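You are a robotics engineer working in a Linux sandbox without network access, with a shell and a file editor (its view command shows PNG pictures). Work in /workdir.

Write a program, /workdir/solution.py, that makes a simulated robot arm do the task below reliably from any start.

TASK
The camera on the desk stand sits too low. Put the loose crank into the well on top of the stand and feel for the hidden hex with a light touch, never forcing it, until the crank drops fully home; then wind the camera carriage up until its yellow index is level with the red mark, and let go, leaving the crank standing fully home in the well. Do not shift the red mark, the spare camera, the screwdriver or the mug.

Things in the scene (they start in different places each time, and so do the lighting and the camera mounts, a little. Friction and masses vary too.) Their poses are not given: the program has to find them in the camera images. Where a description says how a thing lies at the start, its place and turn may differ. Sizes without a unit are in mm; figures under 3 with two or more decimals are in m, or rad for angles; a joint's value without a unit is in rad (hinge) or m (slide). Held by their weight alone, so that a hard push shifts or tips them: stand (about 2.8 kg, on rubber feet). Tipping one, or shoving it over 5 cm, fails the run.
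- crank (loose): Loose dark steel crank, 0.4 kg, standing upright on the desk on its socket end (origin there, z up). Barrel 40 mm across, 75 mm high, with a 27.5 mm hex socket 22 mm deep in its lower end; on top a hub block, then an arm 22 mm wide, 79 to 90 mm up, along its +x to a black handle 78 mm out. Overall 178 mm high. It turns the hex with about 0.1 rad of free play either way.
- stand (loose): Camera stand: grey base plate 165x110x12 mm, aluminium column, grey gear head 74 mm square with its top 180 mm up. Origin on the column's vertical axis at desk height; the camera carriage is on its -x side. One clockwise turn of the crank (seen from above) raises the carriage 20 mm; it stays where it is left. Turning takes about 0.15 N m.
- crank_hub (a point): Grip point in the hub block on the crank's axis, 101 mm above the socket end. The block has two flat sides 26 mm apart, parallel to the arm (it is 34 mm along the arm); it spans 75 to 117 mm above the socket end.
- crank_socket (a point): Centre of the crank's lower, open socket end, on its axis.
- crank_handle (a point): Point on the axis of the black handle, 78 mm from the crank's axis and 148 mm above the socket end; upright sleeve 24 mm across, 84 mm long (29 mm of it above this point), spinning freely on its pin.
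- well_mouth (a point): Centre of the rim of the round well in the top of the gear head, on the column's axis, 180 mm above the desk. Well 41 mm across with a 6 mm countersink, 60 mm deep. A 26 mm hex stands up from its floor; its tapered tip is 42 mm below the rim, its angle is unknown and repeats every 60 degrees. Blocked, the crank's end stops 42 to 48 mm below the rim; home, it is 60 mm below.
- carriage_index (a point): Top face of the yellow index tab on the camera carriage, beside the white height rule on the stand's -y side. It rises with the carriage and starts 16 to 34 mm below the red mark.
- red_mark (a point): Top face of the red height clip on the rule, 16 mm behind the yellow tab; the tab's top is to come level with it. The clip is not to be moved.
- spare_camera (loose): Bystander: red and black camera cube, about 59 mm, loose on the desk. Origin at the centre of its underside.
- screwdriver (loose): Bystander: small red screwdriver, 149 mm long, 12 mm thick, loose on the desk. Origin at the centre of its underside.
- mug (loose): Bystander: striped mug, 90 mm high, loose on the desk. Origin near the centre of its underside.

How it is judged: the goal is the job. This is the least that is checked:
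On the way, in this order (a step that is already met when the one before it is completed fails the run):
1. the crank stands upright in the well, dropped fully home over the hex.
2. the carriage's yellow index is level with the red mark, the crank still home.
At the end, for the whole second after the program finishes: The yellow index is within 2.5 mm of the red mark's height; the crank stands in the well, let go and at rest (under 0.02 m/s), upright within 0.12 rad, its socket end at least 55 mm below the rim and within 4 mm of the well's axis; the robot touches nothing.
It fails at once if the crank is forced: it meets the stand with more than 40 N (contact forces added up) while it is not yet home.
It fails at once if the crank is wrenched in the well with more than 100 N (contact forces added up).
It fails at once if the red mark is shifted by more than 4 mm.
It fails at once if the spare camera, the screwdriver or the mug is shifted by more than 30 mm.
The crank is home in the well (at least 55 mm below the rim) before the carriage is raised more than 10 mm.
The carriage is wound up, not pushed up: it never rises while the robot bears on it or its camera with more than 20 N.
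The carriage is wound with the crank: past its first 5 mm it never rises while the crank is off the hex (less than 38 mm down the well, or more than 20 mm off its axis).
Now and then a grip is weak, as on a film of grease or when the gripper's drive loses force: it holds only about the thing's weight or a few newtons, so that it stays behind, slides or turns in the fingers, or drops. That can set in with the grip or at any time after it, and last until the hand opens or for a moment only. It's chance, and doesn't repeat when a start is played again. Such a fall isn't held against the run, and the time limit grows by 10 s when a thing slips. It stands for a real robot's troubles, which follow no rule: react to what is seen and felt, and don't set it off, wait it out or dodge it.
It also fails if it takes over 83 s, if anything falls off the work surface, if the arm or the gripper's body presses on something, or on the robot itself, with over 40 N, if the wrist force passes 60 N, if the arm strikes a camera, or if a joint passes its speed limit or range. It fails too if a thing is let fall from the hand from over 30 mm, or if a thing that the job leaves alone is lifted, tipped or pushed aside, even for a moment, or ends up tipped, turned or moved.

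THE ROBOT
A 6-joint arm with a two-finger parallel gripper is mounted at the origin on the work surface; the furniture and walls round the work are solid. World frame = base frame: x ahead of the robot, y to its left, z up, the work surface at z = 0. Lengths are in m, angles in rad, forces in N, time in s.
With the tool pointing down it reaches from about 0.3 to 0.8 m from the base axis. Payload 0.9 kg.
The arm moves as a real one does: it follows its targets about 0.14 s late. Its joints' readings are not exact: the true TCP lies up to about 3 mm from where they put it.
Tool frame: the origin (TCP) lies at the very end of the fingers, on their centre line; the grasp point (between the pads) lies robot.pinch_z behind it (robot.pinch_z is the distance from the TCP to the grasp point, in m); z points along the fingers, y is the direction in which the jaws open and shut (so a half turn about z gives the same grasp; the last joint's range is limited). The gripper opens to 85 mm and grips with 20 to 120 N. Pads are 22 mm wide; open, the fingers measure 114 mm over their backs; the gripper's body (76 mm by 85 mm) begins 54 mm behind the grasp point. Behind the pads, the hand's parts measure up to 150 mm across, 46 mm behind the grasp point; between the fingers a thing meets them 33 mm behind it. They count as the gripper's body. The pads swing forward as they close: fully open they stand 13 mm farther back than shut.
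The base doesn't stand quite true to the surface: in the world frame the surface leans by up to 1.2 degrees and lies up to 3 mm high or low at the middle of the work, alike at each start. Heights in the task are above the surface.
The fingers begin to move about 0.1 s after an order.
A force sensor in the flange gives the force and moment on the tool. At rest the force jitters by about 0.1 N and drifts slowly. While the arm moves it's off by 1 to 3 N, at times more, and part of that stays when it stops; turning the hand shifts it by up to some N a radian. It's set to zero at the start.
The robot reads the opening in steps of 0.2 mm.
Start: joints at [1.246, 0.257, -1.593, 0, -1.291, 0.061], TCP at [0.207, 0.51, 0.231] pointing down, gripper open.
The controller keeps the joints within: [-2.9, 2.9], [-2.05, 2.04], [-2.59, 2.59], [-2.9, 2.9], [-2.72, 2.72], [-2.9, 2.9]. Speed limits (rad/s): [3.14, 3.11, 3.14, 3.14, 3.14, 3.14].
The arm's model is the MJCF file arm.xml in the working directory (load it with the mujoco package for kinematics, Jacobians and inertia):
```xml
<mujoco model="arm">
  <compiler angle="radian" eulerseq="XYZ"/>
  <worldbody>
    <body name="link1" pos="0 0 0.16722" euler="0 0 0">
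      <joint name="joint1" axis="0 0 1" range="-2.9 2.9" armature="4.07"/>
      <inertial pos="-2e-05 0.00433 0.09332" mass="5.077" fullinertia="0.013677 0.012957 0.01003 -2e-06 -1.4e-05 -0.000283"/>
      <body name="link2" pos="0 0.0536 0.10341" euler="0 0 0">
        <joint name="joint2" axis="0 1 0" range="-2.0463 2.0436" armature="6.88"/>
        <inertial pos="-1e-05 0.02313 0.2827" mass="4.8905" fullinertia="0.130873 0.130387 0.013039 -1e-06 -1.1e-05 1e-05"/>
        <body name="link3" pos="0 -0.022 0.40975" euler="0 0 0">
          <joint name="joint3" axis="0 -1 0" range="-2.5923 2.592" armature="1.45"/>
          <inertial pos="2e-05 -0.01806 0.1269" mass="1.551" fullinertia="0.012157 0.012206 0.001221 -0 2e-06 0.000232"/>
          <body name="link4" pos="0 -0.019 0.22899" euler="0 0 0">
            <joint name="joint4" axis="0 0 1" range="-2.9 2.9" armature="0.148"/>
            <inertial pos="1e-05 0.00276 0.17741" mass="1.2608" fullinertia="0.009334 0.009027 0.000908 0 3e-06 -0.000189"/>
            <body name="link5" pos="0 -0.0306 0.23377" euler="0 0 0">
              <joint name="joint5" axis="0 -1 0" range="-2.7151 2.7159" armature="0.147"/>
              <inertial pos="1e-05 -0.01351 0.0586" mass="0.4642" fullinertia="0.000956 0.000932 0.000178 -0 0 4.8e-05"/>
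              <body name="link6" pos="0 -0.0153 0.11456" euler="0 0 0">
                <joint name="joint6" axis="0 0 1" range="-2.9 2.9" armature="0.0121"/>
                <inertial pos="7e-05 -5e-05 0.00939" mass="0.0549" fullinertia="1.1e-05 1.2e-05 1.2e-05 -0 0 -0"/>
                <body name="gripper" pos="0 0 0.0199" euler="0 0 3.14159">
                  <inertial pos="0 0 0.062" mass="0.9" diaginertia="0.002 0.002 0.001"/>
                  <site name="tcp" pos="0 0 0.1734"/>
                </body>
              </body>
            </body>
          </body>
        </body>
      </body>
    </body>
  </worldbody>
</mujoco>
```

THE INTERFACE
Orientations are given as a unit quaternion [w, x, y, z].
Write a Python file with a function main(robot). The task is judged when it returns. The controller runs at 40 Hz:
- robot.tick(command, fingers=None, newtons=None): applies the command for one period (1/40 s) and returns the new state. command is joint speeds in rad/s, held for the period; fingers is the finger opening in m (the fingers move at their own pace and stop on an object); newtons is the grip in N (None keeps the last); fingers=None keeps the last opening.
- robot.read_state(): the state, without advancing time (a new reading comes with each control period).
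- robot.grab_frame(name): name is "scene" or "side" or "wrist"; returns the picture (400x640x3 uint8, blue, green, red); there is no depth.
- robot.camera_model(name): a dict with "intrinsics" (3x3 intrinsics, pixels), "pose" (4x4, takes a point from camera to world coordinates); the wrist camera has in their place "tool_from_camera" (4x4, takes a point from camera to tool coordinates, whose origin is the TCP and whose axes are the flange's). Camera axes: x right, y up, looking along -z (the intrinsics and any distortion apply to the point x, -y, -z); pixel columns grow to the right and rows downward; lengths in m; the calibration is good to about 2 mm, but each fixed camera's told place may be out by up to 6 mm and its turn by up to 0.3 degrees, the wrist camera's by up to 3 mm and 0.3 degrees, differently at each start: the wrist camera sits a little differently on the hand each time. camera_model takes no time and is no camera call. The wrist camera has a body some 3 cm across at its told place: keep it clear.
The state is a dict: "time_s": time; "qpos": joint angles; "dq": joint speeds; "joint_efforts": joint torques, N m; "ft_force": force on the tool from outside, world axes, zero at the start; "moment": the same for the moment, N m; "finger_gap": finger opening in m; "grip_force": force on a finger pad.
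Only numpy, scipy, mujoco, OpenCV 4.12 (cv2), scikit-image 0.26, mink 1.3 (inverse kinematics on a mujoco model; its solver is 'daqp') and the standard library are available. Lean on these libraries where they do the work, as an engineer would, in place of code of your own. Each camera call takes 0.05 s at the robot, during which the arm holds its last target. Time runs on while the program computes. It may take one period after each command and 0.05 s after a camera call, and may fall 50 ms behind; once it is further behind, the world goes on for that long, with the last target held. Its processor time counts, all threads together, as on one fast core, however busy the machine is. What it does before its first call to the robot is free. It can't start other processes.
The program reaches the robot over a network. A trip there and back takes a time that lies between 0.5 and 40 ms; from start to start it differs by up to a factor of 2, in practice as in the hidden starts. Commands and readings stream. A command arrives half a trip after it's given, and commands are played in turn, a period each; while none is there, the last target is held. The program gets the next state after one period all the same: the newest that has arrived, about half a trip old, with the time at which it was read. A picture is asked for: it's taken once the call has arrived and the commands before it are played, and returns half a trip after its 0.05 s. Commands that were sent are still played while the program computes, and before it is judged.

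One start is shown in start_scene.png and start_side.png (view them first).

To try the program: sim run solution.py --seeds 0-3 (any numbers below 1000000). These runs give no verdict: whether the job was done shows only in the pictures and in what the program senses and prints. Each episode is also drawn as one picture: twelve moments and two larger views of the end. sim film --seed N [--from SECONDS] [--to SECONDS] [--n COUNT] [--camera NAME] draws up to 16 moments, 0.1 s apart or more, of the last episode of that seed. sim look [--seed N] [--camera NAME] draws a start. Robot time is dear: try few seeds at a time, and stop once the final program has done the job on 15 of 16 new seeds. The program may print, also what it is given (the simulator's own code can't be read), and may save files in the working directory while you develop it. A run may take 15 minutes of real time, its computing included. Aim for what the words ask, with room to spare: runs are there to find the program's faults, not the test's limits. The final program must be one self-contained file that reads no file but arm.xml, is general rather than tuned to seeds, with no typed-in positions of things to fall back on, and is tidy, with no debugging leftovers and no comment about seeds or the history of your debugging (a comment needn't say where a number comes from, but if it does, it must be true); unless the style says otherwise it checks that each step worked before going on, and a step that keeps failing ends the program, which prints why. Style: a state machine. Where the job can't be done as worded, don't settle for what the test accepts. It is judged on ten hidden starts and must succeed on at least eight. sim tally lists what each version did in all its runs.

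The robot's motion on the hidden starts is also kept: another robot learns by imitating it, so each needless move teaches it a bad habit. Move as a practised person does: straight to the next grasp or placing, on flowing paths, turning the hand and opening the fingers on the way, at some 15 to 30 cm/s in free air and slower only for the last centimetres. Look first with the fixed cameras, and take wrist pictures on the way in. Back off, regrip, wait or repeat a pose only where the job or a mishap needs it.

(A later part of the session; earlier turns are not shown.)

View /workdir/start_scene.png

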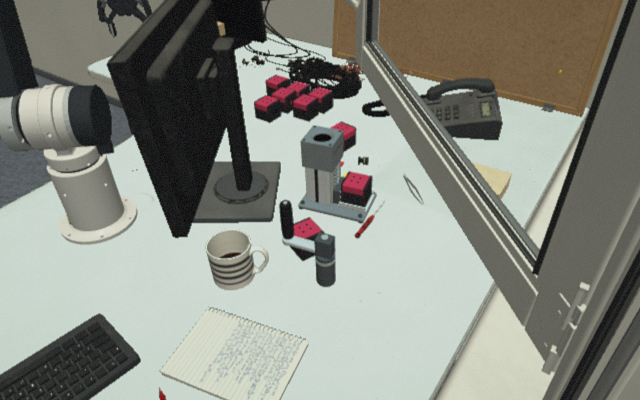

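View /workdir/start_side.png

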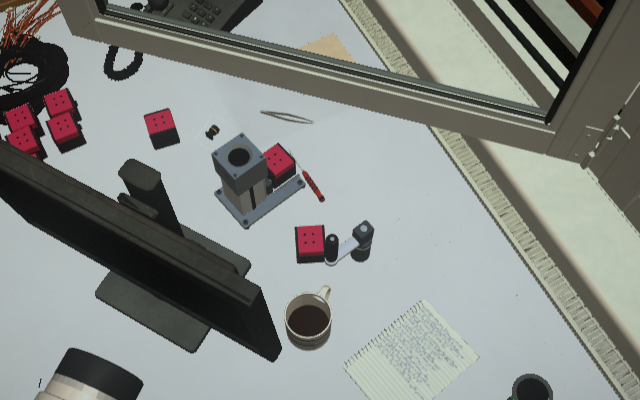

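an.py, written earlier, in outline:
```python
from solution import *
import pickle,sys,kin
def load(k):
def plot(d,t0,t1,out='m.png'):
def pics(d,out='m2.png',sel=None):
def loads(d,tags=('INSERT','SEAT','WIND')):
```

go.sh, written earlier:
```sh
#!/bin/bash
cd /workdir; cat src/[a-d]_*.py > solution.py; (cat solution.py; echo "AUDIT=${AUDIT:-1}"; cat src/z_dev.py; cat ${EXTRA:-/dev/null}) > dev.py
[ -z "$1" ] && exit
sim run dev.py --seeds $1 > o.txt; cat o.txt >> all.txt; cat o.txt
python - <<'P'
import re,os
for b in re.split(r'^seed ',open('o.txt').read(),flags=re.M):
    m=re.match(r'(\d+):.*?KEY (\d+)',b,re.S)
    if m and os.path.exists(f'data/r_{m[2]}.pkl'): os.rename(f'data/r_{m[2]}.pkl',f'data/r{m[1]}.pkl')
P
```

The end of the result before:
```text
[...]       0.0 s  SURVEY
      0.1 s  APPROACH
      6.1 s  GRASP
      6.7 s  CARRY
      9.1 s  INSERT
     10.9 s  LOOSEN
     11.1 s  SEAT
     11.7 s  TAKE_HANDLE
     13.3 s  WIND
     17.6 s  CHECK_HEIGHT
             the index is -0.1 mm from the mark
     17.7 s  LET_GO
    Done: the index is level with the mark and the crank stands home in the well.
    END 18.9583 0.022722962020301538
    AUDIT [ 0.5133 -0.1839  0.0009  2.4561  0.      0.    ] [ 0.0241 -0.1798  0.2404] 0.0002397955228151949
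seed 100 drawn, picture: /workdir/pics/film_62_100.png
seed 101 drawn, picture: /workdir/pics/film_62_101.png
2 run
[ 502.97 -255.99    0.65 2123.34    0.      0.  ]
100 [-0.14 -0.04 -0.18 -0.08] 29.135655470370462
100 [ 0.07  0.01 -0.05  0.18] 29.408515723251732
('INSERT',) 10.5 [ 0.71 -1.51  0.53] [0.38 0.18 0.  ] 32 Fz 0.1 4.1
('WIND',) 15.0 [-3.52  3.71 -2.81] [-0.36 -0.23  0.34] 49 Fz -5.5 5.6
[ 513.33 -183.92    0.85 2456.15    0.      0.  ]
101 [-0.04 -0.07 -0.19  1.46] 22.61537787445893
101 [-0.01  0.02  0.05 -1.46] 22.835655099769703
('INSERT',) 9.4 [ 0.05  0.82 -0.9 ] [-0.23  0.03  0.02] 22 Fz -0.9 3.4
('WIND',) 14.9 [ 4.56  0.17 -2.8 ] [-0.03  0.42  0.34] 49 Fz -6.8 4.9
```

```bash
cd /workdir && python - <<'E'
from an import *
O=[]
for k in (100,101):
  d=load(k);st=d['job']['stand'];i=len(d['pics'])-1;v=view(d,i)
  print(k,plate_height(v,st,INDEX),plate_height(v,st,MARK),[(plate_height(view(d,j),st,INDEX),plate_height(view(d,j),st,MARK)) for j in (3,4)])
  h=plate_height(v,st,MARK)
  im=cv2.resize(d['pics'][i]['im'][20:180,500:640],None,fx=6,fy=6,interpolation=cv2.INTER_CUBIC)
  for pl in (INDEX,MARK):
    P=v.project(transform(frame(*st),[(x,y,h) for x,y in((pl.xs[0],pl.outer),(pl.xs[1],pl.outer),(pl.xs[1],pl.inner),(pl.xs[0],pl.inner))]))
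    cv2.polylines(im,[((P-(500,20)+.5)*6).astype(np.int32)],True,(0,255,0),1)
  O.append(im)
cv2.imwrite('m2.png',np.hstack(O));plot(load(100),9.5,13.2)
E
```

View /workdir/m2.png

View /workdir/m.png

```text
100 0.0807969874549938 0.08416980593769739 [(np.float64(0.056727085563708854), np.float64(0.0858460107710163)), (np.float64(0.05653120668327074), np.float64(0.08595657584053795))]
101 0.07689134809162068 0.07713114361443588 [(np.float64(0.0546113500798647), np.float64(0.07728919218360625)), (np.float64(0.05480484618757206), np.float64(0.07756249537443069))]
```

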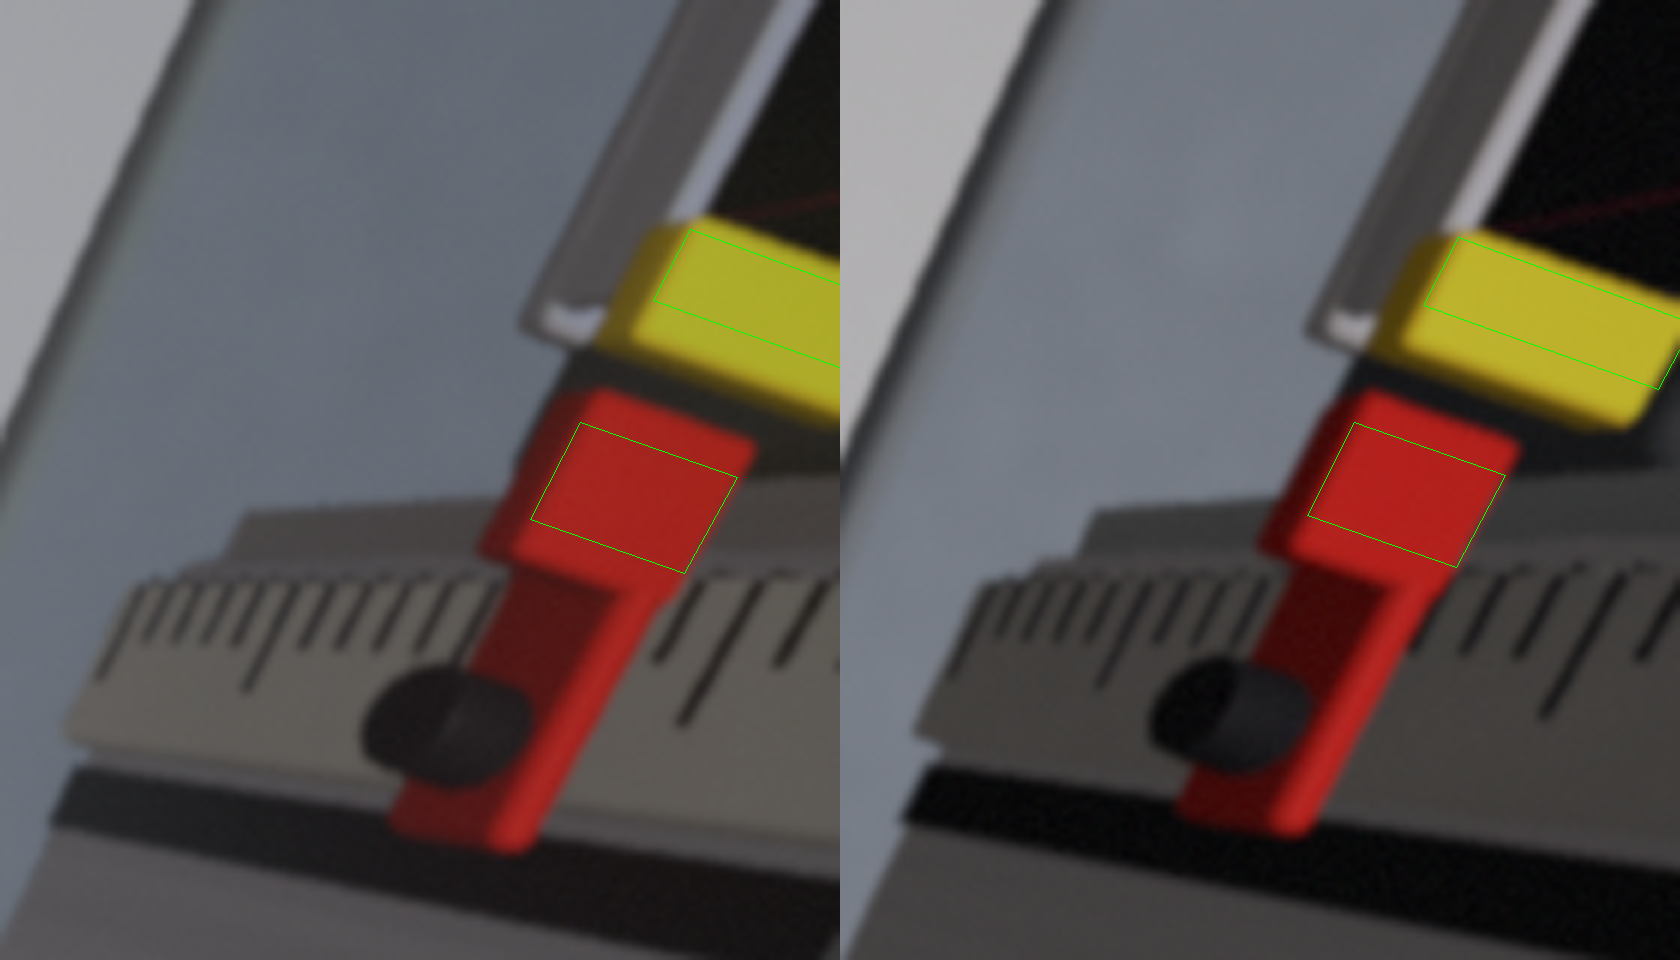

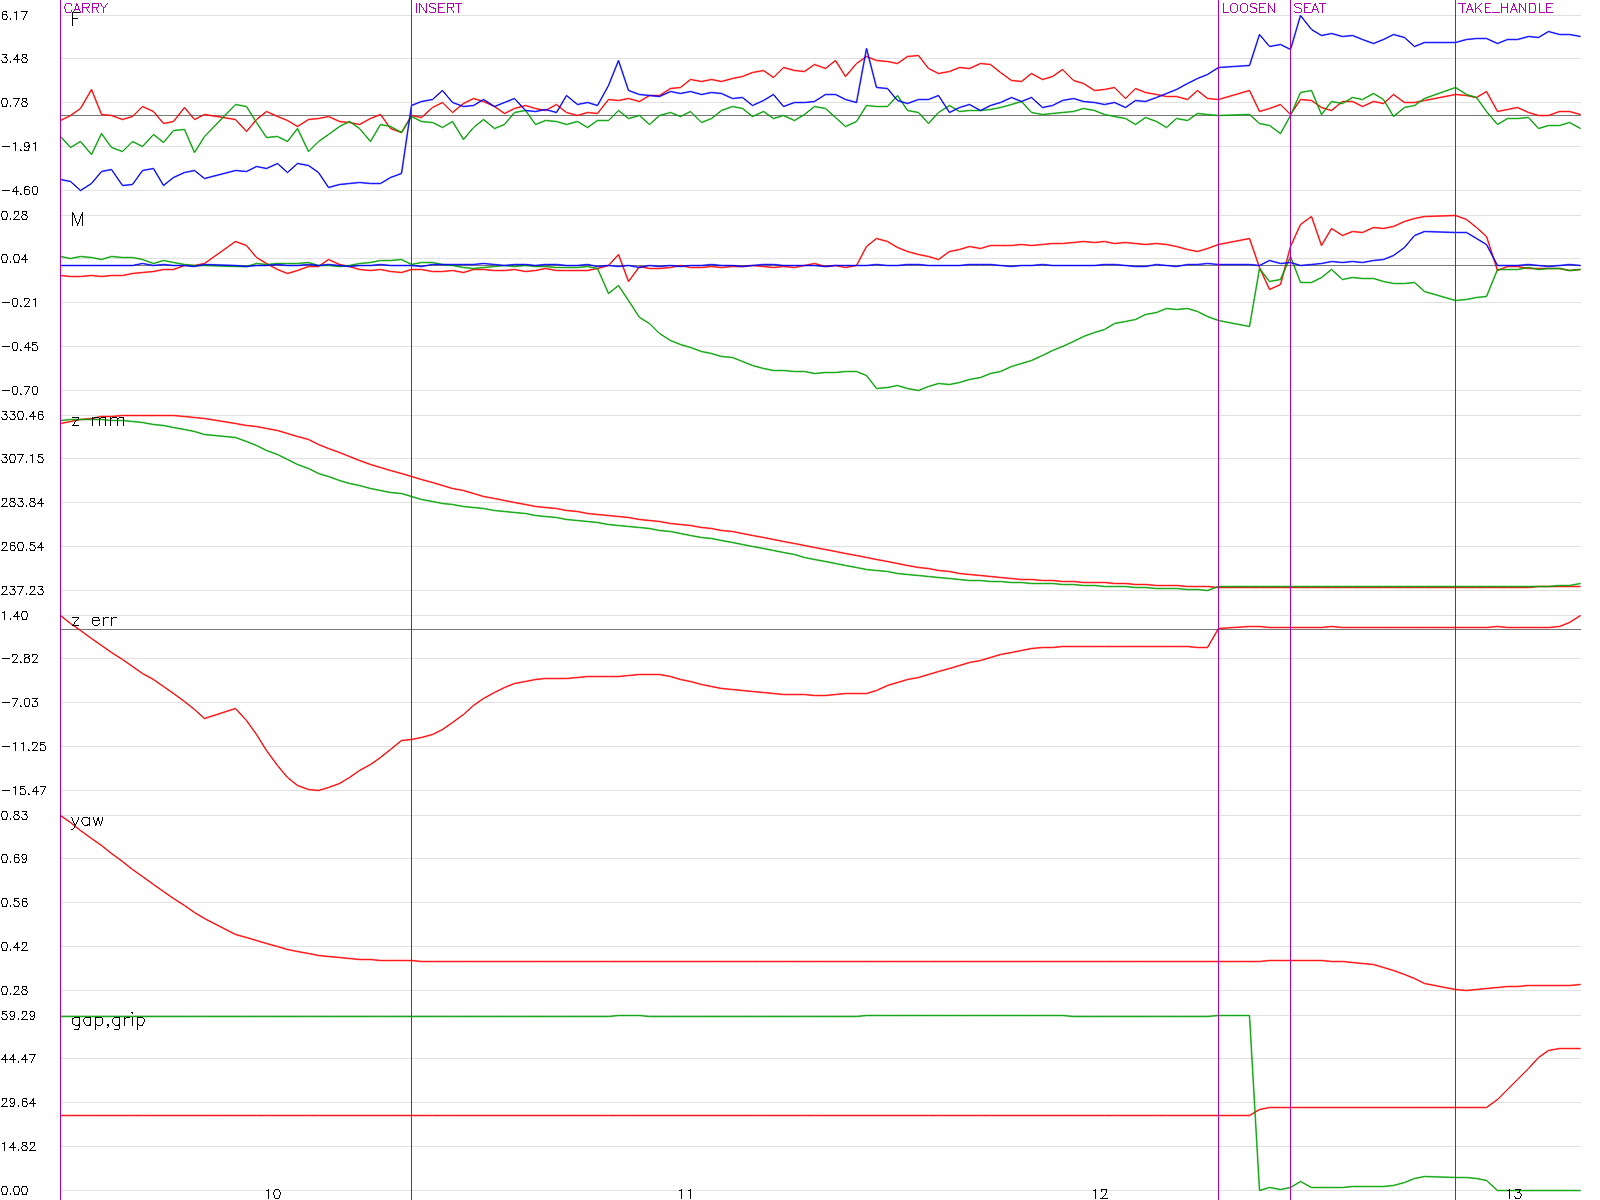

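```bash
cd /workdir && ./go.sh && md5sum solution.py && cp final.txt final_prev.txt && : > final.txt && sim run solution.py --seeds 200-203 | tee -a final.txt
```

```text
9147a9cb22b60da45ab06fa8ebb8349a  solution.py
seed 200: ran (20.94 s, 0.06 s of it while the program computed)
  peaks (forces smoothed over 0.04 s; joint_speed as a share of its limit): {'wrist_N': 9.93, 'joint_speed': 0.25}
  printed:
      0.0 s  SURVEY
      0.1 s  APPROACH
      6.8 s  GRASP
      7.2 s  CARRY
      9.9 s  INSERT
     11.6 s  LOOSEN
     11.8 s  SEAT
     12.8 s  TAKE_HANDLE
     14.5 s  WIND
     18.2 s  CHECK_HEIGHT
             the index is +0.2 mm from the mark
     18.3 s  LET_GO
    Done: the index is level with the mark and the crank stands home in the well.
seed 201: ran (20.18 s, 0.05 s of it while the program computed)
  peaks (forces smoothed over 0.04 s; joint_speed as a share of its limit): {'wrist_N': 11.35, 'joint_speed': 0.37}
  printed:
      0.0 s  SURVEY
      0.1 s  APPROACH
      6.3 s  GRASP
      7.2 s  CARRY
      9.6 s  INSERT
     11.4 s  LOOSEN
     11.6 s  SEAT
     12.6 s  TAKE_HANDLE
     14.2 s  WIND
     17.7 s  CHECK_HEIGHT
             the index is +0.1 mm from the mark
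     17.8 s  LET_GO
    Done: the index is level with the mark and the crank stands home in the well.
seed 202: ran (23.0 s, 0.11 s of it while the program computed)
  peaks (forces smoothed over 0.04 s; joint_speed as a share of its limit): {'wrist_N': 7.7, 'joint_speed': 0.36}
  printed:
      0.0 s  SURVEY
      0.1 s  APPROACH
      6.3 s  GRASP
      6.7 s  CARRY
             the crank slipped on the way
      8.9 s  ALIGN
     10.2 s  INSERT
     12.2 s  LOOSEN
     12.4 s  SEAT
     13.7 s  TAKE_HANDLE
     15.3 s  WIND
     20.5 s  CHECK_HEIGHT
             the index is -0.4 mm from the mark
     20.6 s  LET_GO
    Done: the index is level with the mark and the crank stands home in the well.
seed 203: ran (20.67 s, 0.07 s of it while the program computed)
  peaks (forces smoothed over 0.04 s; joint_speed as a share of its limit): {'wrist_N': 10.51, 'joint_speed': 0.43}
  printed:
      0.0 s  SURVEY
      0.1 s  APPROACH
      6.6 s  GRASP
      7.3 s  CARRY
      9.7 s  INSERT
     11.4 s  LOOSEN
     11.6 s  SEAT
     12.8 s  TAKE_HANDLE
     14.4 s  WIND
     18.2 s  CHECK_HEIGHT
             the index is +0.3 mm from the mark
     18.2 s  LET_GO
    Done: the index is level with the mark and the crank stands home in the well.
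seed 200 drawn, picture: /workdir/pics/film_66_200.png
seed 201 drawn, picture: /workdir/pics/film_66_201.png
seed 202 drawn, picture: /workdir/pics/film_66_202.png
seed 203 drawn, picture: /workdir/pics/film_66_203.png
4 run
```

```bash
cd /workdir && cat > ends.py <<'E'
import cv2,glob,sys,numpy as np
R=[]
for k in sys.argv[1:]:
    f=max(glob.glob(f'pics/film_*_{k}.png'),key=lambda p:int(p.split('_')[1]));im=cv2.imread(f)[675:];cv2.putText(im,k,(520,40),0,1,(0,200,0),2);R.append(im)
cv2.imwrite('m.png',np.vstack([np.hstack(R[i:i+2]) for i in range(0,len(R),2)]))
E
python ends.py 200 201 202 203
```

View /workdir/m.png

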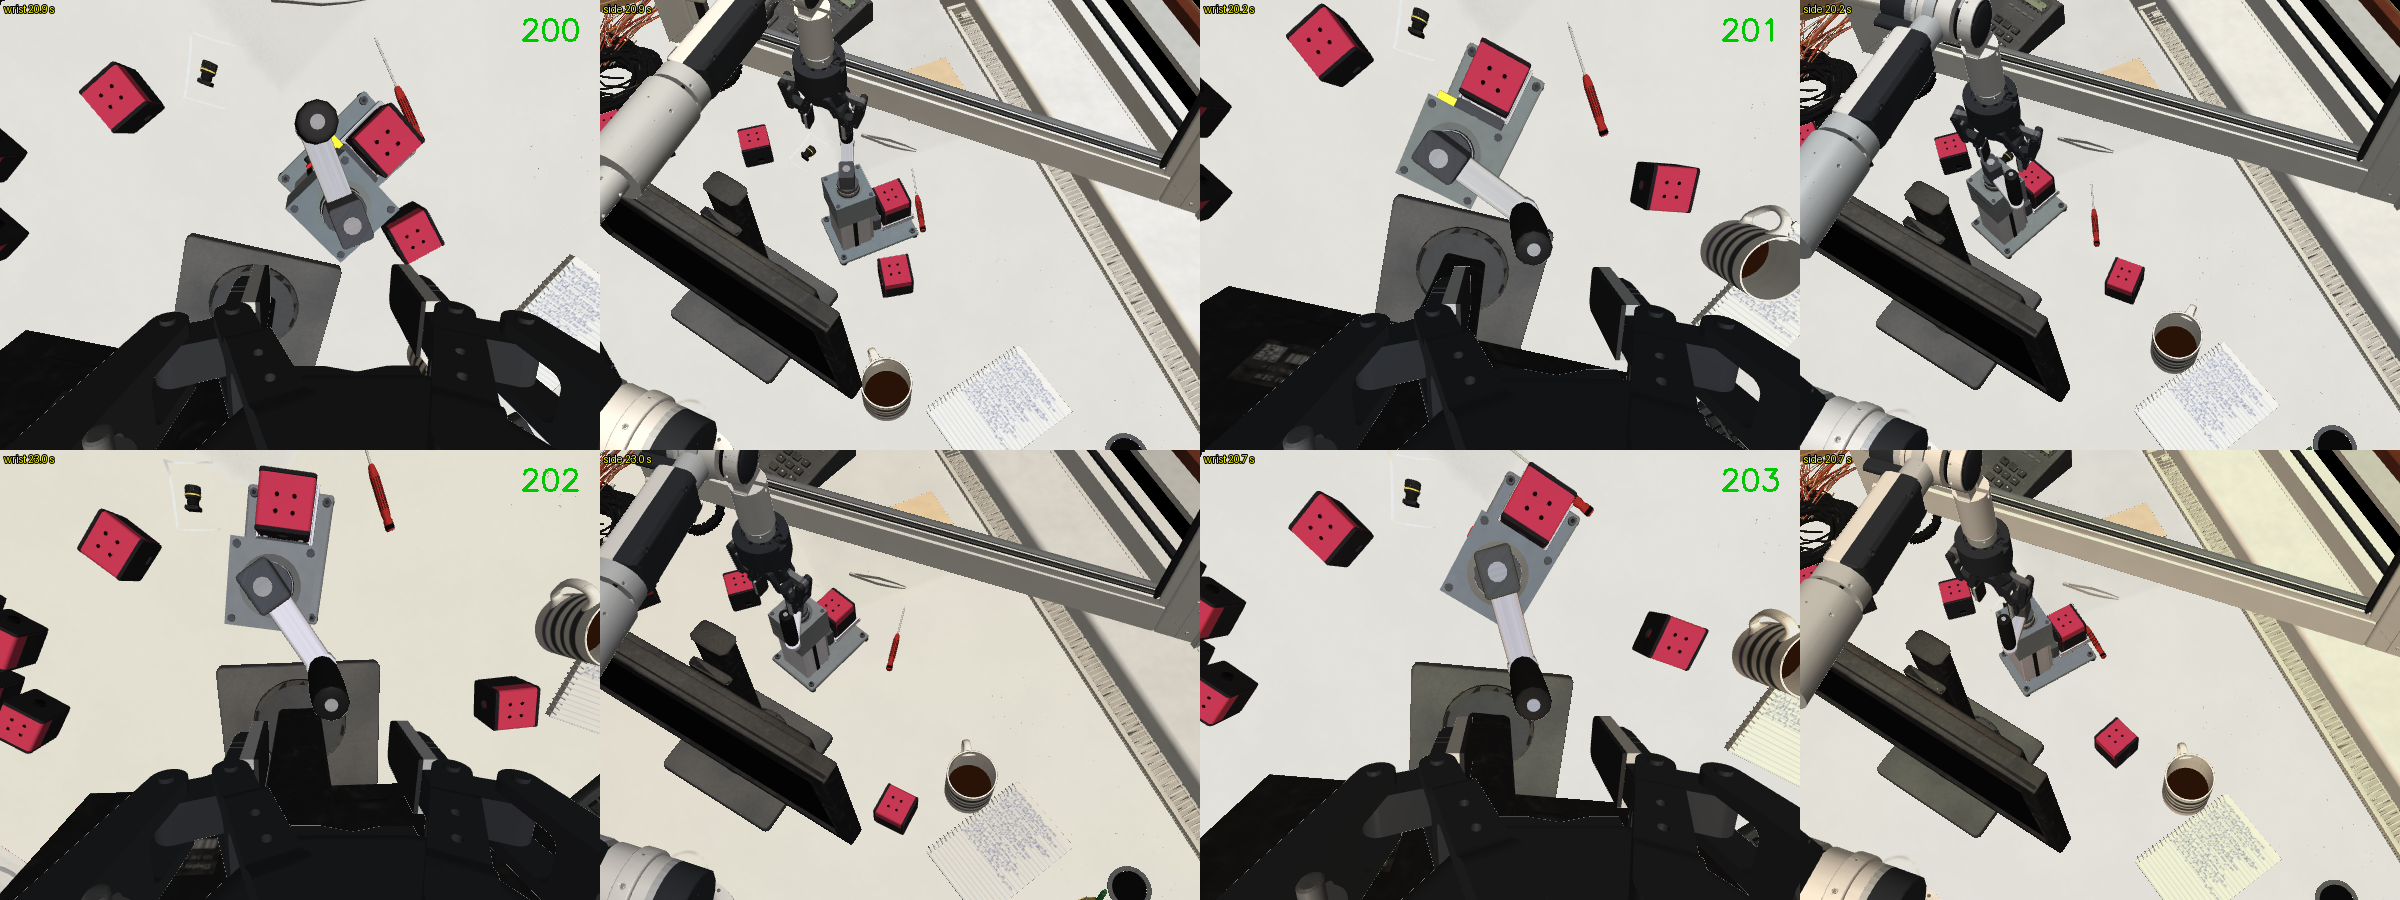

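```bash
cd /workdir && sim run solution.py --seeds 204-207 | tee -a final.txt | grep -v "SURVEY\|APPROACH\|LOOSEN\|CHECK_H\|drawn\|printed"; python ends.py 204 205 206 207
```

View /workdir/m.png

```text
seed 204: ran (21.63 s)
  peaks (forces smoothed over 0.04 s; joint_speed as a share of its limit): {'wrist_N': 10.55, 'joint_speed': 0.52}
      6.9 s  GRASP
      7.4 s  CARRY
     10.0 s  INSERT
     11.9 s  SEAT
     12.8 s  TAKE_HANDLE
     14.4 s  WIND
             the index is +0.0 mm from the mark
     19.2 s  LET_GO
    Done: the index is level with the mark and the crank stands home in the well.
seed 205: ran (20.77 s, 0.13 s of it while the program computed)
  peaks (forces smoothed over 0.04 s; joint_speed as a share of its limit): {'wrist_N': 12.43, 'joint_speed': 0.25}
      6.6 s  GRASP
      7.1 s  CARRY
      9.7 s  INSERT
     11.6 s  SEAT
     13.0 s  TAKE_HANDLE
     14.7 s  WIND
             the index is -0.1 mm from the mark
     18.3 s  LET_GO
    Done: the index is level with the mark and the crank stands home in the well.
seed 206: ran (20.88 s, 0.07 s of it while the program computed)
  peaks (forces smoothed over 0.04 s; joint_speed as a share of its limit): {'wrist_N': 6.98, 'joint_speed': 0.32}
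      6.4 s  GRASP
      7.0 s  CARRY
      9.2 s  INSERT
     11.1 s  SEAT
     12.0 s  TAKE_HANDLE
     13.7 s  WIND
             the index is +0.1 mm from the mark
     18.5 s  LET_GO
    Done: the index is level with the mark and the crank stands home in the well.
seed 207: ran (19.38 s)
  peaks (forces smoothed over 0.04 s; joint_speed as a share of its limit): {'wrist_N': 7.56, 'joint_speed': 0.52}
      6.2 s  GRASP
      6.7 s  CARRY
      8.9 s  INSERT
     10.9 s  SEAT
     11.3 s  TAKE_HANDLE
     12.9 s  WIND
             the index is +0.0 mm from the mark
     16.7 s  LET_GO
    Done: the index is level with the mark and the crank stands home in the well.
4 run
```

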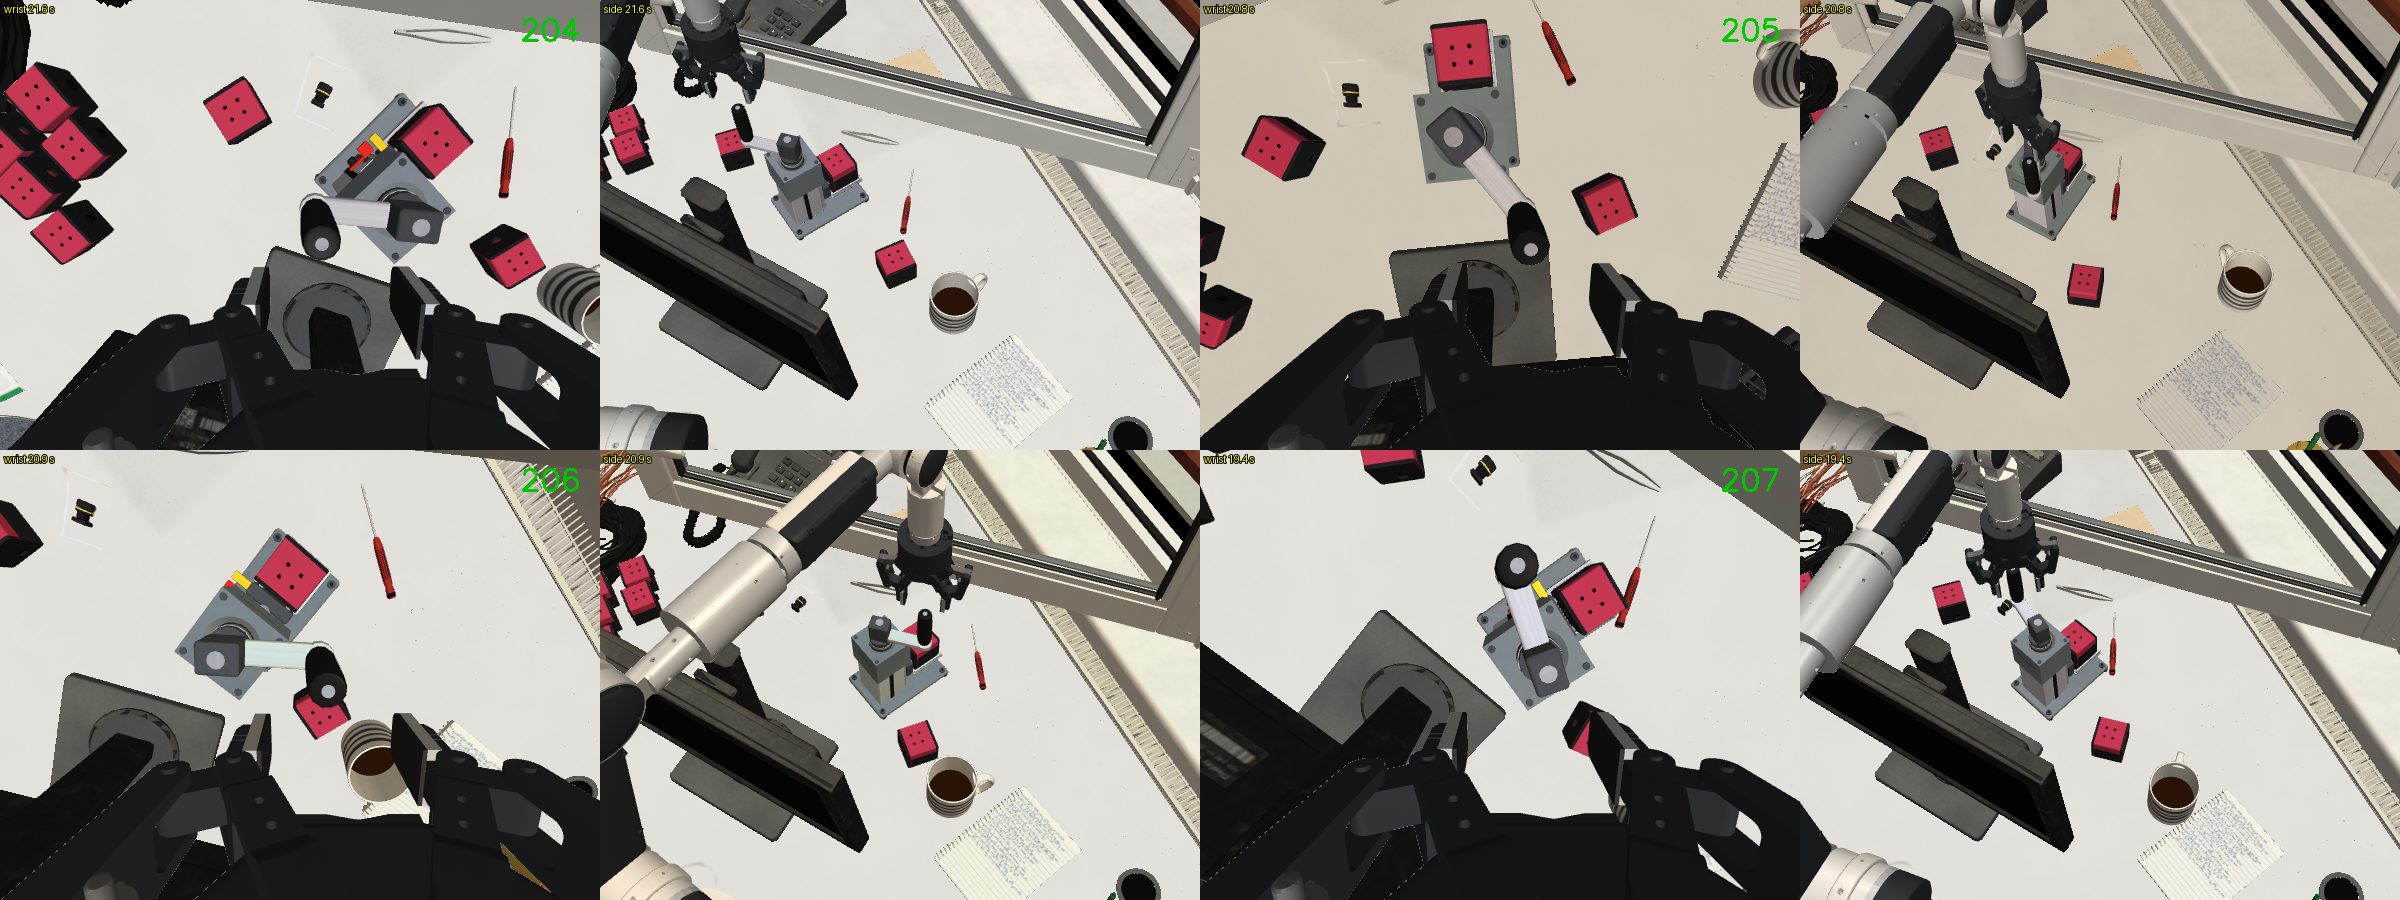

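```bash
cd /workdir && sim run solution.py --seeds 208-211 | tee -a final.txt | grep -v "SURVEY\|APPROACH\|LOOSEN\|CHECK_H\|drawn\|printed"; python ends.py 208 209 210 211
```

View /workdir/m.png

```text
seed 208: ran (22.96 s, 0.05 s of it while the program computed)
  peaks (forces smoothed over 0.04 s; joint_speed as a share of its limit): {'wrist_N': 9.42, 'joint_speed': 0.44}
      6.6 s  GRASP
      7.1 s  CARRY
      9.9 s  INSERT
     11.8 s  SEAT
     13.2 s  TAKE_HANDLE
     14.8 s  WIND
             the index is +0.1 mm from the mark
     20.5 s  LET_GO
    Done: the index is level with the mark and the crank stands home in the well.
seed 209: ran (20.77 s, 0.11 s of it while the program computed)
  peaks (forces smoothed over 0.04 s; joint_speed as a share of its limit): {'wrist_N': 11.56, 'joint_speed': 0.48}
      6.3 s  GRASP
      6.9 s  CARRY
      9.4 s  INSERT
     11.3 s  SEAT
     11.9 s  TAKE_HANDLE
     13.5 s  WIND
             the index is +0.1 mm from the mark
     18.3 s  LET_GO
    Done: the index is level with the mark and the crank stands home in the well.
seed 210: ran (21.18 s)
  peaks (forces smoothed over 0.04 s; joint_speed as a share of its limit): {'wrist_N': 11.55, 'joint_speed': 0.47}
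      6.5 s  GRASP
      7.2 s  CARRY
      9.5 s  INSERT
     11.6 s  SEAT
     11.9 s  TAKE_HANDLE
     13.5 s  WIND
             the index is +0.1 mm from the mark
     18.6 s  LET_GO
    Done: the index is level with the mark and the crank stands home in the well.
seed 211: ran (20.46 s)
  peaks (forces smoothed over 0.04 s; joint_speed as a share of its limit): {'wrist_N': 7.15, 'joint_speed': 0.56}
      6.4 s  GRASP
      6.8 s  CARRY
      9.2 s  INSERT
     11.2 s  SEAT
     12.3 s  TAKE_HANDLE
     14.0 s  WIND
             the index is -0.1 mm from the mark
     17.8 s  LET_GO
    Done: the index is level with the mark and the crank stands home in the well.
4 run
```

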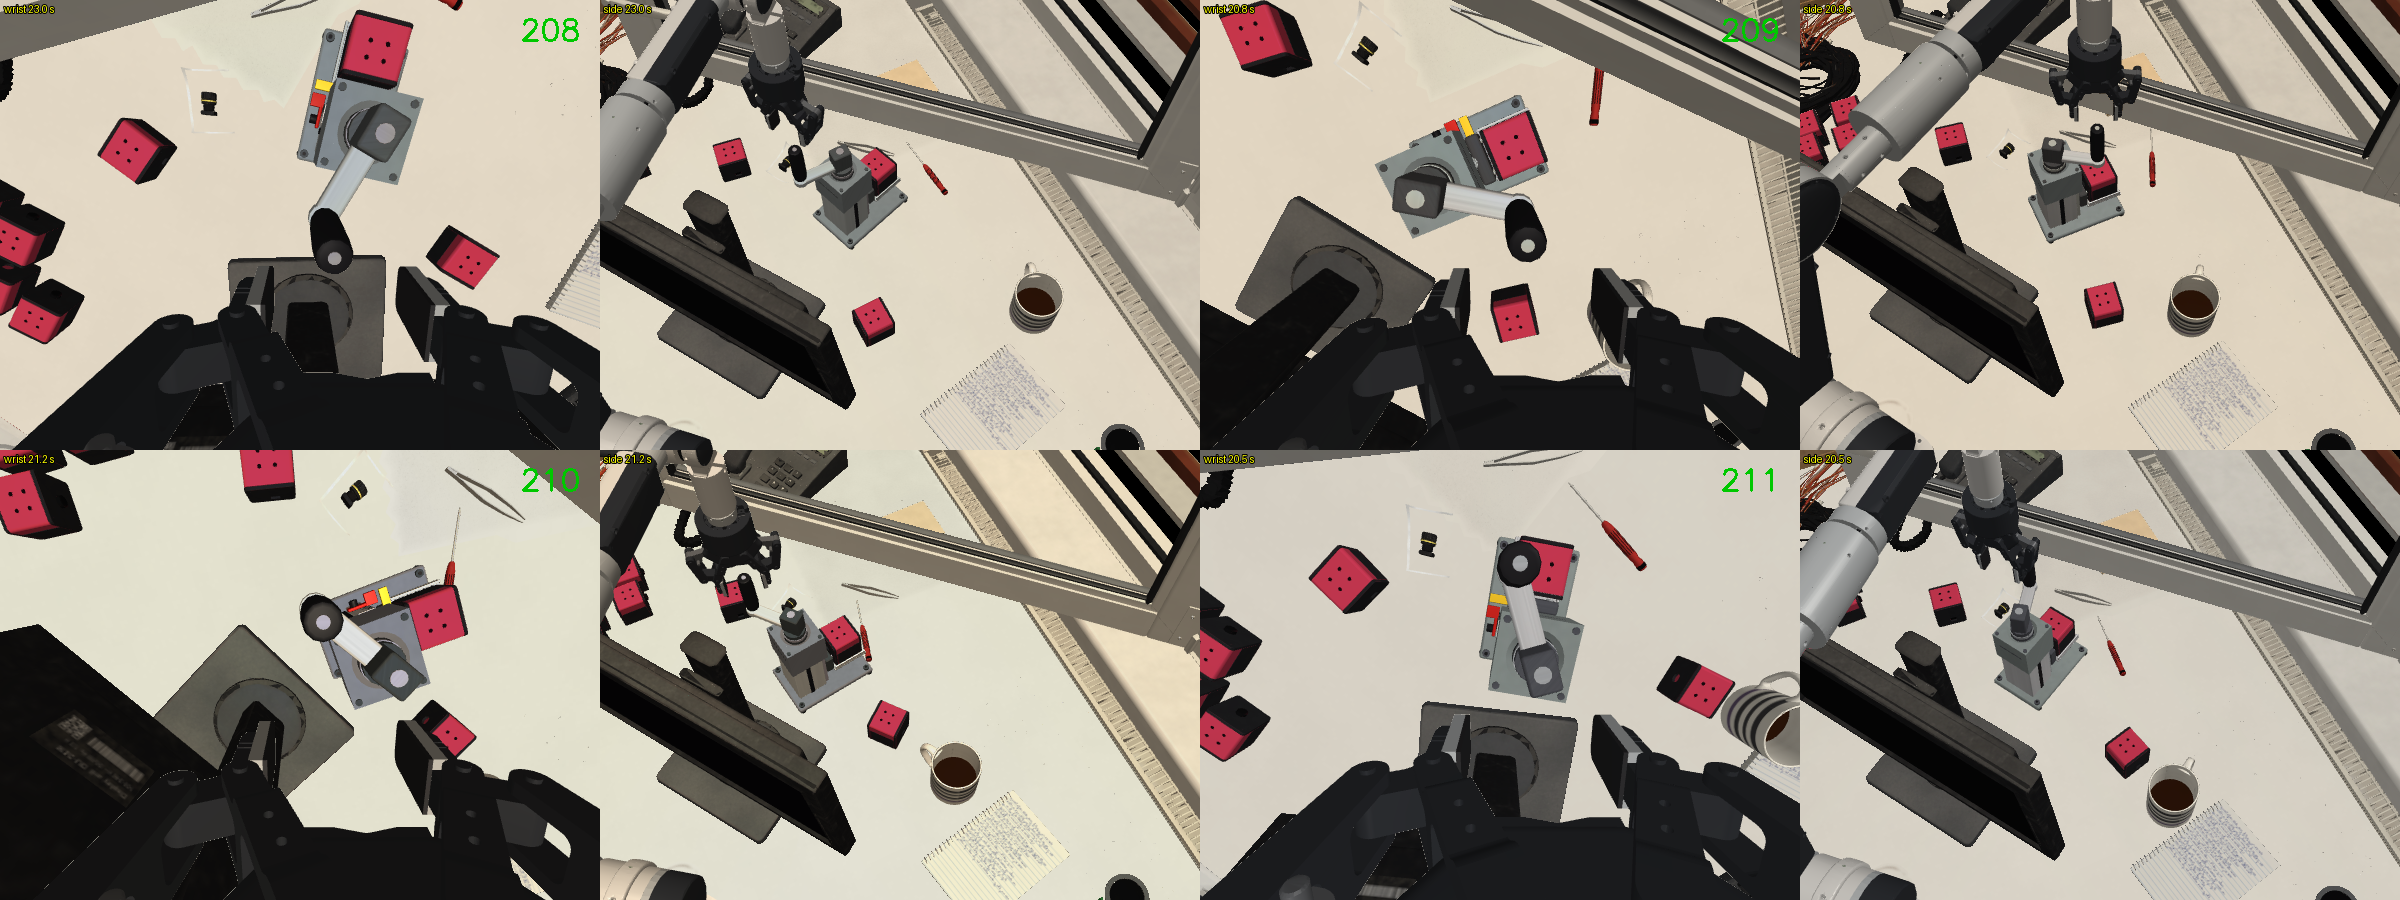

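```bash
cd /workdir && sim run solution.py --seeds 212-215 | tee -a final.txt | grep -v "SURVEY\|APPROACH\|LOOSEN\|CHECK_H\|drawn\|printed"; python ends.py 212 213 214 215; sim tally | tail -24
```

View /workdir/m.png

```text
seed 212: ran (21.64 s)
  peaks (forces smoothed over 0.04 s; joint_speed as a share of its limit): {'wrist_N': 7.86, 'joint_speed': 0.36}
      6.7 s  GRASP
      7.1 s  CARRY
     10.0 s  INSERT
     11.7 s  SEAT
     13.3 s  TAKE_HANDLE
     14.9 s  WIND
             the index is +0.1 mm from the mark
     19.2 s  LET_GO
    Done: the index is level with the mark and the crank stands home in the well.
seed 213: ran (22.28 s, 0.05 s of it while the program computed)
  peaks (forces smoothed over 0.04 s; joint_speed as a share of its limit): {'wrist_N': 9.75, 'joint_speed': 0.27}
      6.5 s  GRASP
      6.9 s  CARRY
      9.6 s  INSERT
     11.8 s  SEAT
     12.4 s  TAKE_HANDLE
     14.1 s  WIND
             the index is -0.2 mm from the mark
     19.6 s  LET_GO
    Done: the index is level with the mark and the crank stands home in the well.
seed 214: ran (21.54 s, 0.13 s of it while the program computed)
  peaks (forces smoothed over 0.04 s; joint_speed as a share of its limit): {'wrist_N': 6.92, 'joint_speed': 0.57}
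      6.7 s  GRASP
      7.1 s  CARRY
      9.6 s  INSERT
     11.7 s  SEAT
     12.2 s  TAKE_HANDLE
     13.8 s  WIND
             the index is -0.1 mm from the mark
     19.1 s  LET_GO
    Done: the index is level with the mark and the crank stands home in the well.
seed 215: ran (21.23 s, 0.05 s of it while the program computed)
  peaks (forces smoothed over 0.04 s; joint_speed as a share of its limit): {'wrist_N': 6.53, 'joint_speed': 0.46}
      6.6 s  GRASP
      7.0 s  CARRY
      9.4 s  INSERT
     11.3 s  SEAT
     12.7 s  TAKE_HANDLE
     14.3 s  WIND
             the index is +0.1 mm from the mark
     18.6 s  LET_GO
    Done: the index is level with the mark and the crank stands home in the well.
4 run
versions 1-16: 45 runs
version 17, dev.py: 1 runs, on seeds 1; peak wrist force 9 N, highest fall 20 mm, largest shift of a thing to be left alone 0 mm
version 18, dev.py: 1 runs, on seeds 22; peak wrist force 23 N, highest fall 1 mm, largest shift of a thing to be left alone 0 mm
version 19, dev.py: 1 runs, on seeds 9; peak wrist force 10 N, highest fall 6 mm, largest shift of a thing to be left alone 0 mm
version 20, dev.py: 1 runs, on seeds 21; peak wrist force 7 N, highest fall 0 mm, largest shift of a thing to be left alone 0 mm
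version 21, solution.py: 1 runs, on seeds 2; peak wrist force 19 N, highest fall 2 mm, largest shift of a thing to be left alone 0 mm
version 22, dev.py: 1 runs, on seeds 2; peak wrist force 20 N, highest fall 0 mm, largest shift of a thing to be left alone 0 mm
version 23, solution.py: 4 runs, on seeds 100-103; peak wrist force 24 N, highest fall 6 mm, largest shift of a thing to be left alone 0 mm
version 24, dev.py: 2 runs, on seeds 100-101; peak wrist force 12 N, highest fall 0 mm, largest shift of a thing to be left alone 0 mm
version 25, dev.py: 1 runs, on seeds 101; peak wrist force 10 N, highest fall 0 mm, largest shift of a thing to be left alone 0 mm
version 26, dev.py: 2 runs, on seeds 11,100; peak wrist force 2 N, highest fall 0 mm, largest shift of a thing to be left alone 0 mm
version 27, dev.py: 2 runs, on seeds 100-101; peak wrist force 11 N, highest fall 9 mm, largest shift of a thing to be left alone 0 mm
version 28, solution.py as it stands: 16 runs, on seeds 200-215; peak wrist force 12 N, highest fall 7 mm, largest shift of a thing to be left alone 0 mm
```

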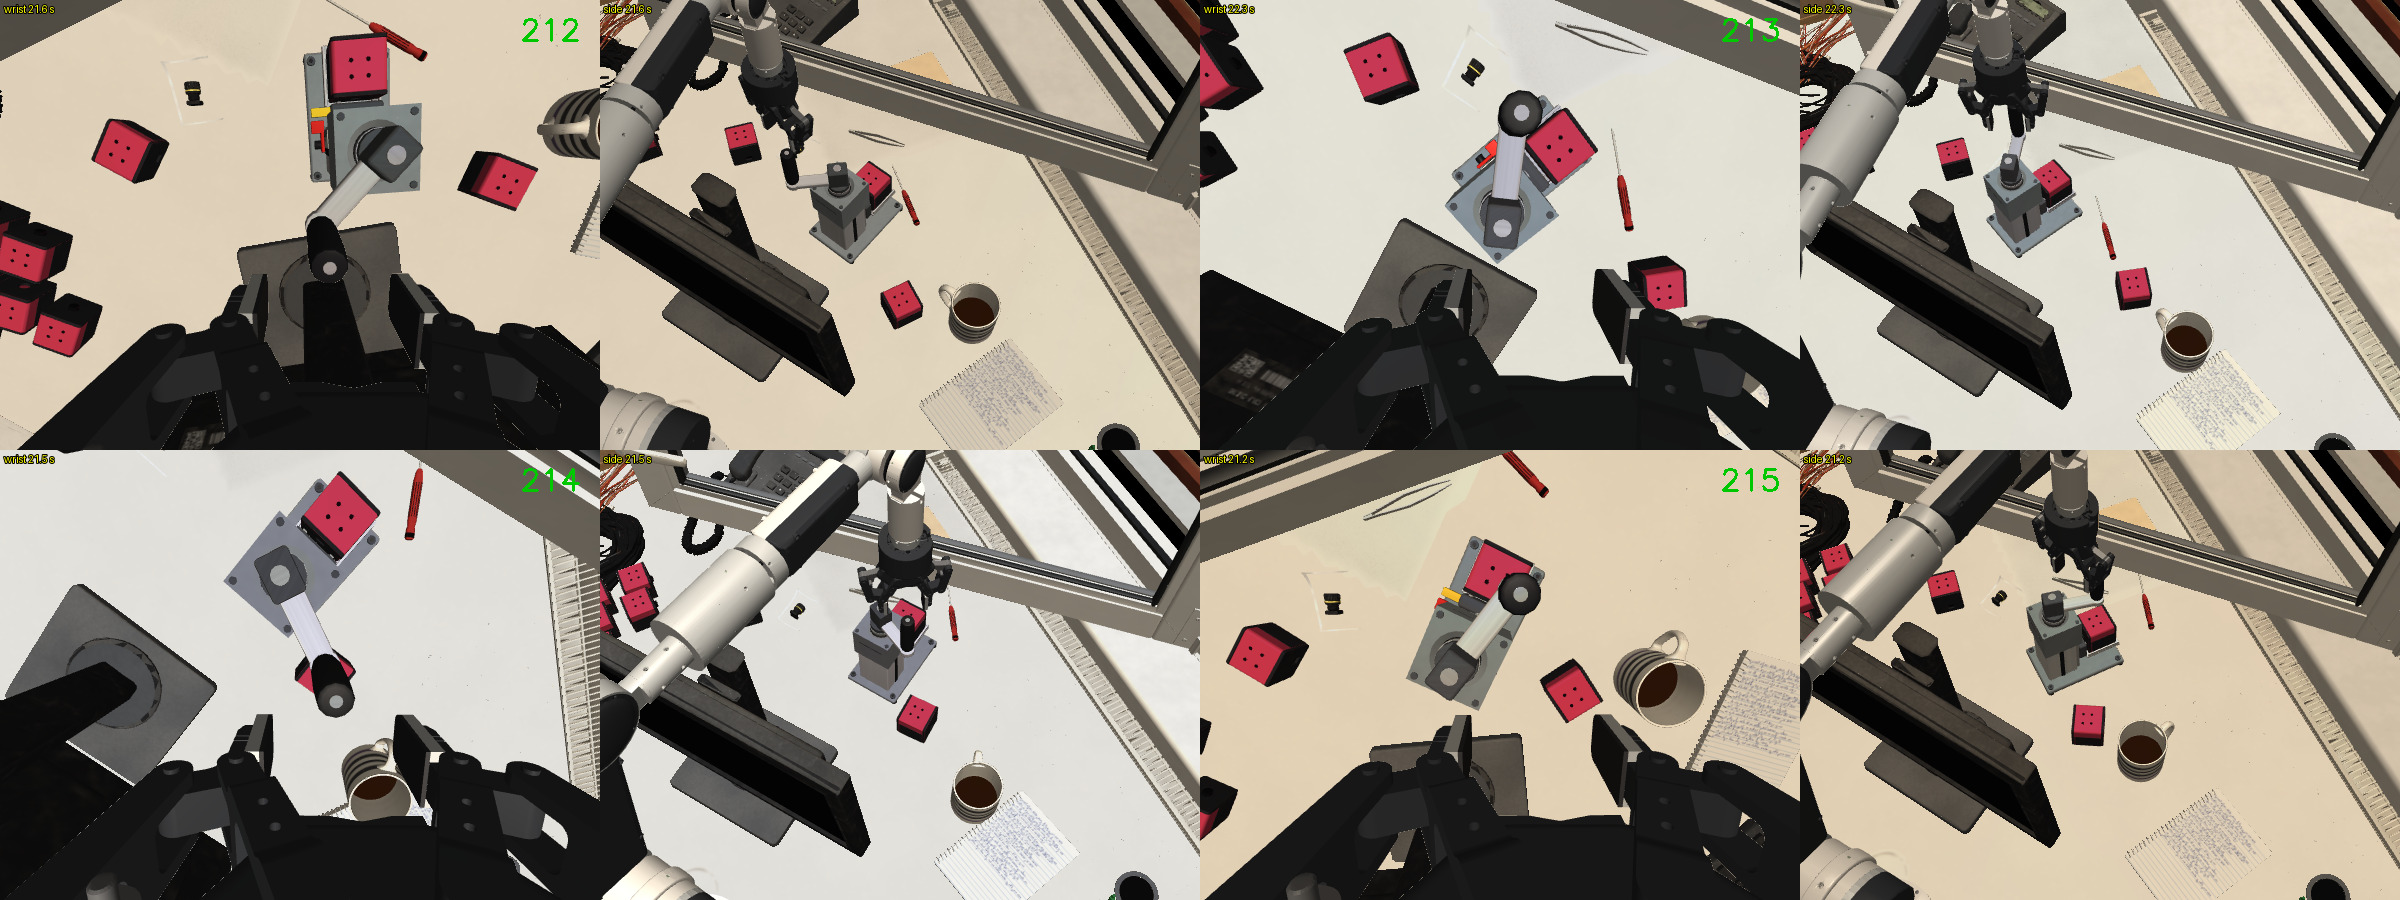

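```bash
cd /workdir && md5sum solution.py && wc -l solution.py && grep -n -i "seed\|debug\|todo\|open(\|pickle\|imwrite\|from_xml\|print(" solution.py; grep -n "^import\|^from" solution.py; grep -c "Done:" final.txt; grep -o "ran ([0-9.]* s" final.txt | sort | sed -n '1p;$p'; grep -o "index is [-+][0-9.]*" final.txt | sort -u | tr '\n' ' '; grep -v " s  \|index is\|Done\|seed\|peaks\|printed\|run$" final.txt
```

```text
9147a9cb22b60da45ab06fa8ebb8349a  solution.py
1297 solution.py
763:                print(f"{self.arm.state['time_s']:5.1f} s  {state.name}")
766:            print(f"Stopped: {reason}.")
770:            print("Done: the index is level with the mark and the crank stands home in the well.")
777:        print(f"         {trouble}")
1146:        print(f"         the index is {-1000 * self.to_go:+.1f} mm from the mark")
1296:    model = mujoco.MjModel.from_xml_path("arm.xml")
9:from collections import Counter, deque, namedtuple
10:from enum import Enum, auto
11:from functools import cache
13:import cv2
14:import mujoco
15:import numpy as np
16:from scipy.interpolate import BSpline, CubicHermiteSpline
17:from scipy.ndimage import gaussian_filter1d
18:from scipy.optimize import least_squares
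16
ran (19.38 s
ran (23.0 s
index is +0.0 index is +0.1 index is +0.2 index is +0.3 index is -0.1 index is -0.2 index is -0.4              the crank slipped on the way
```

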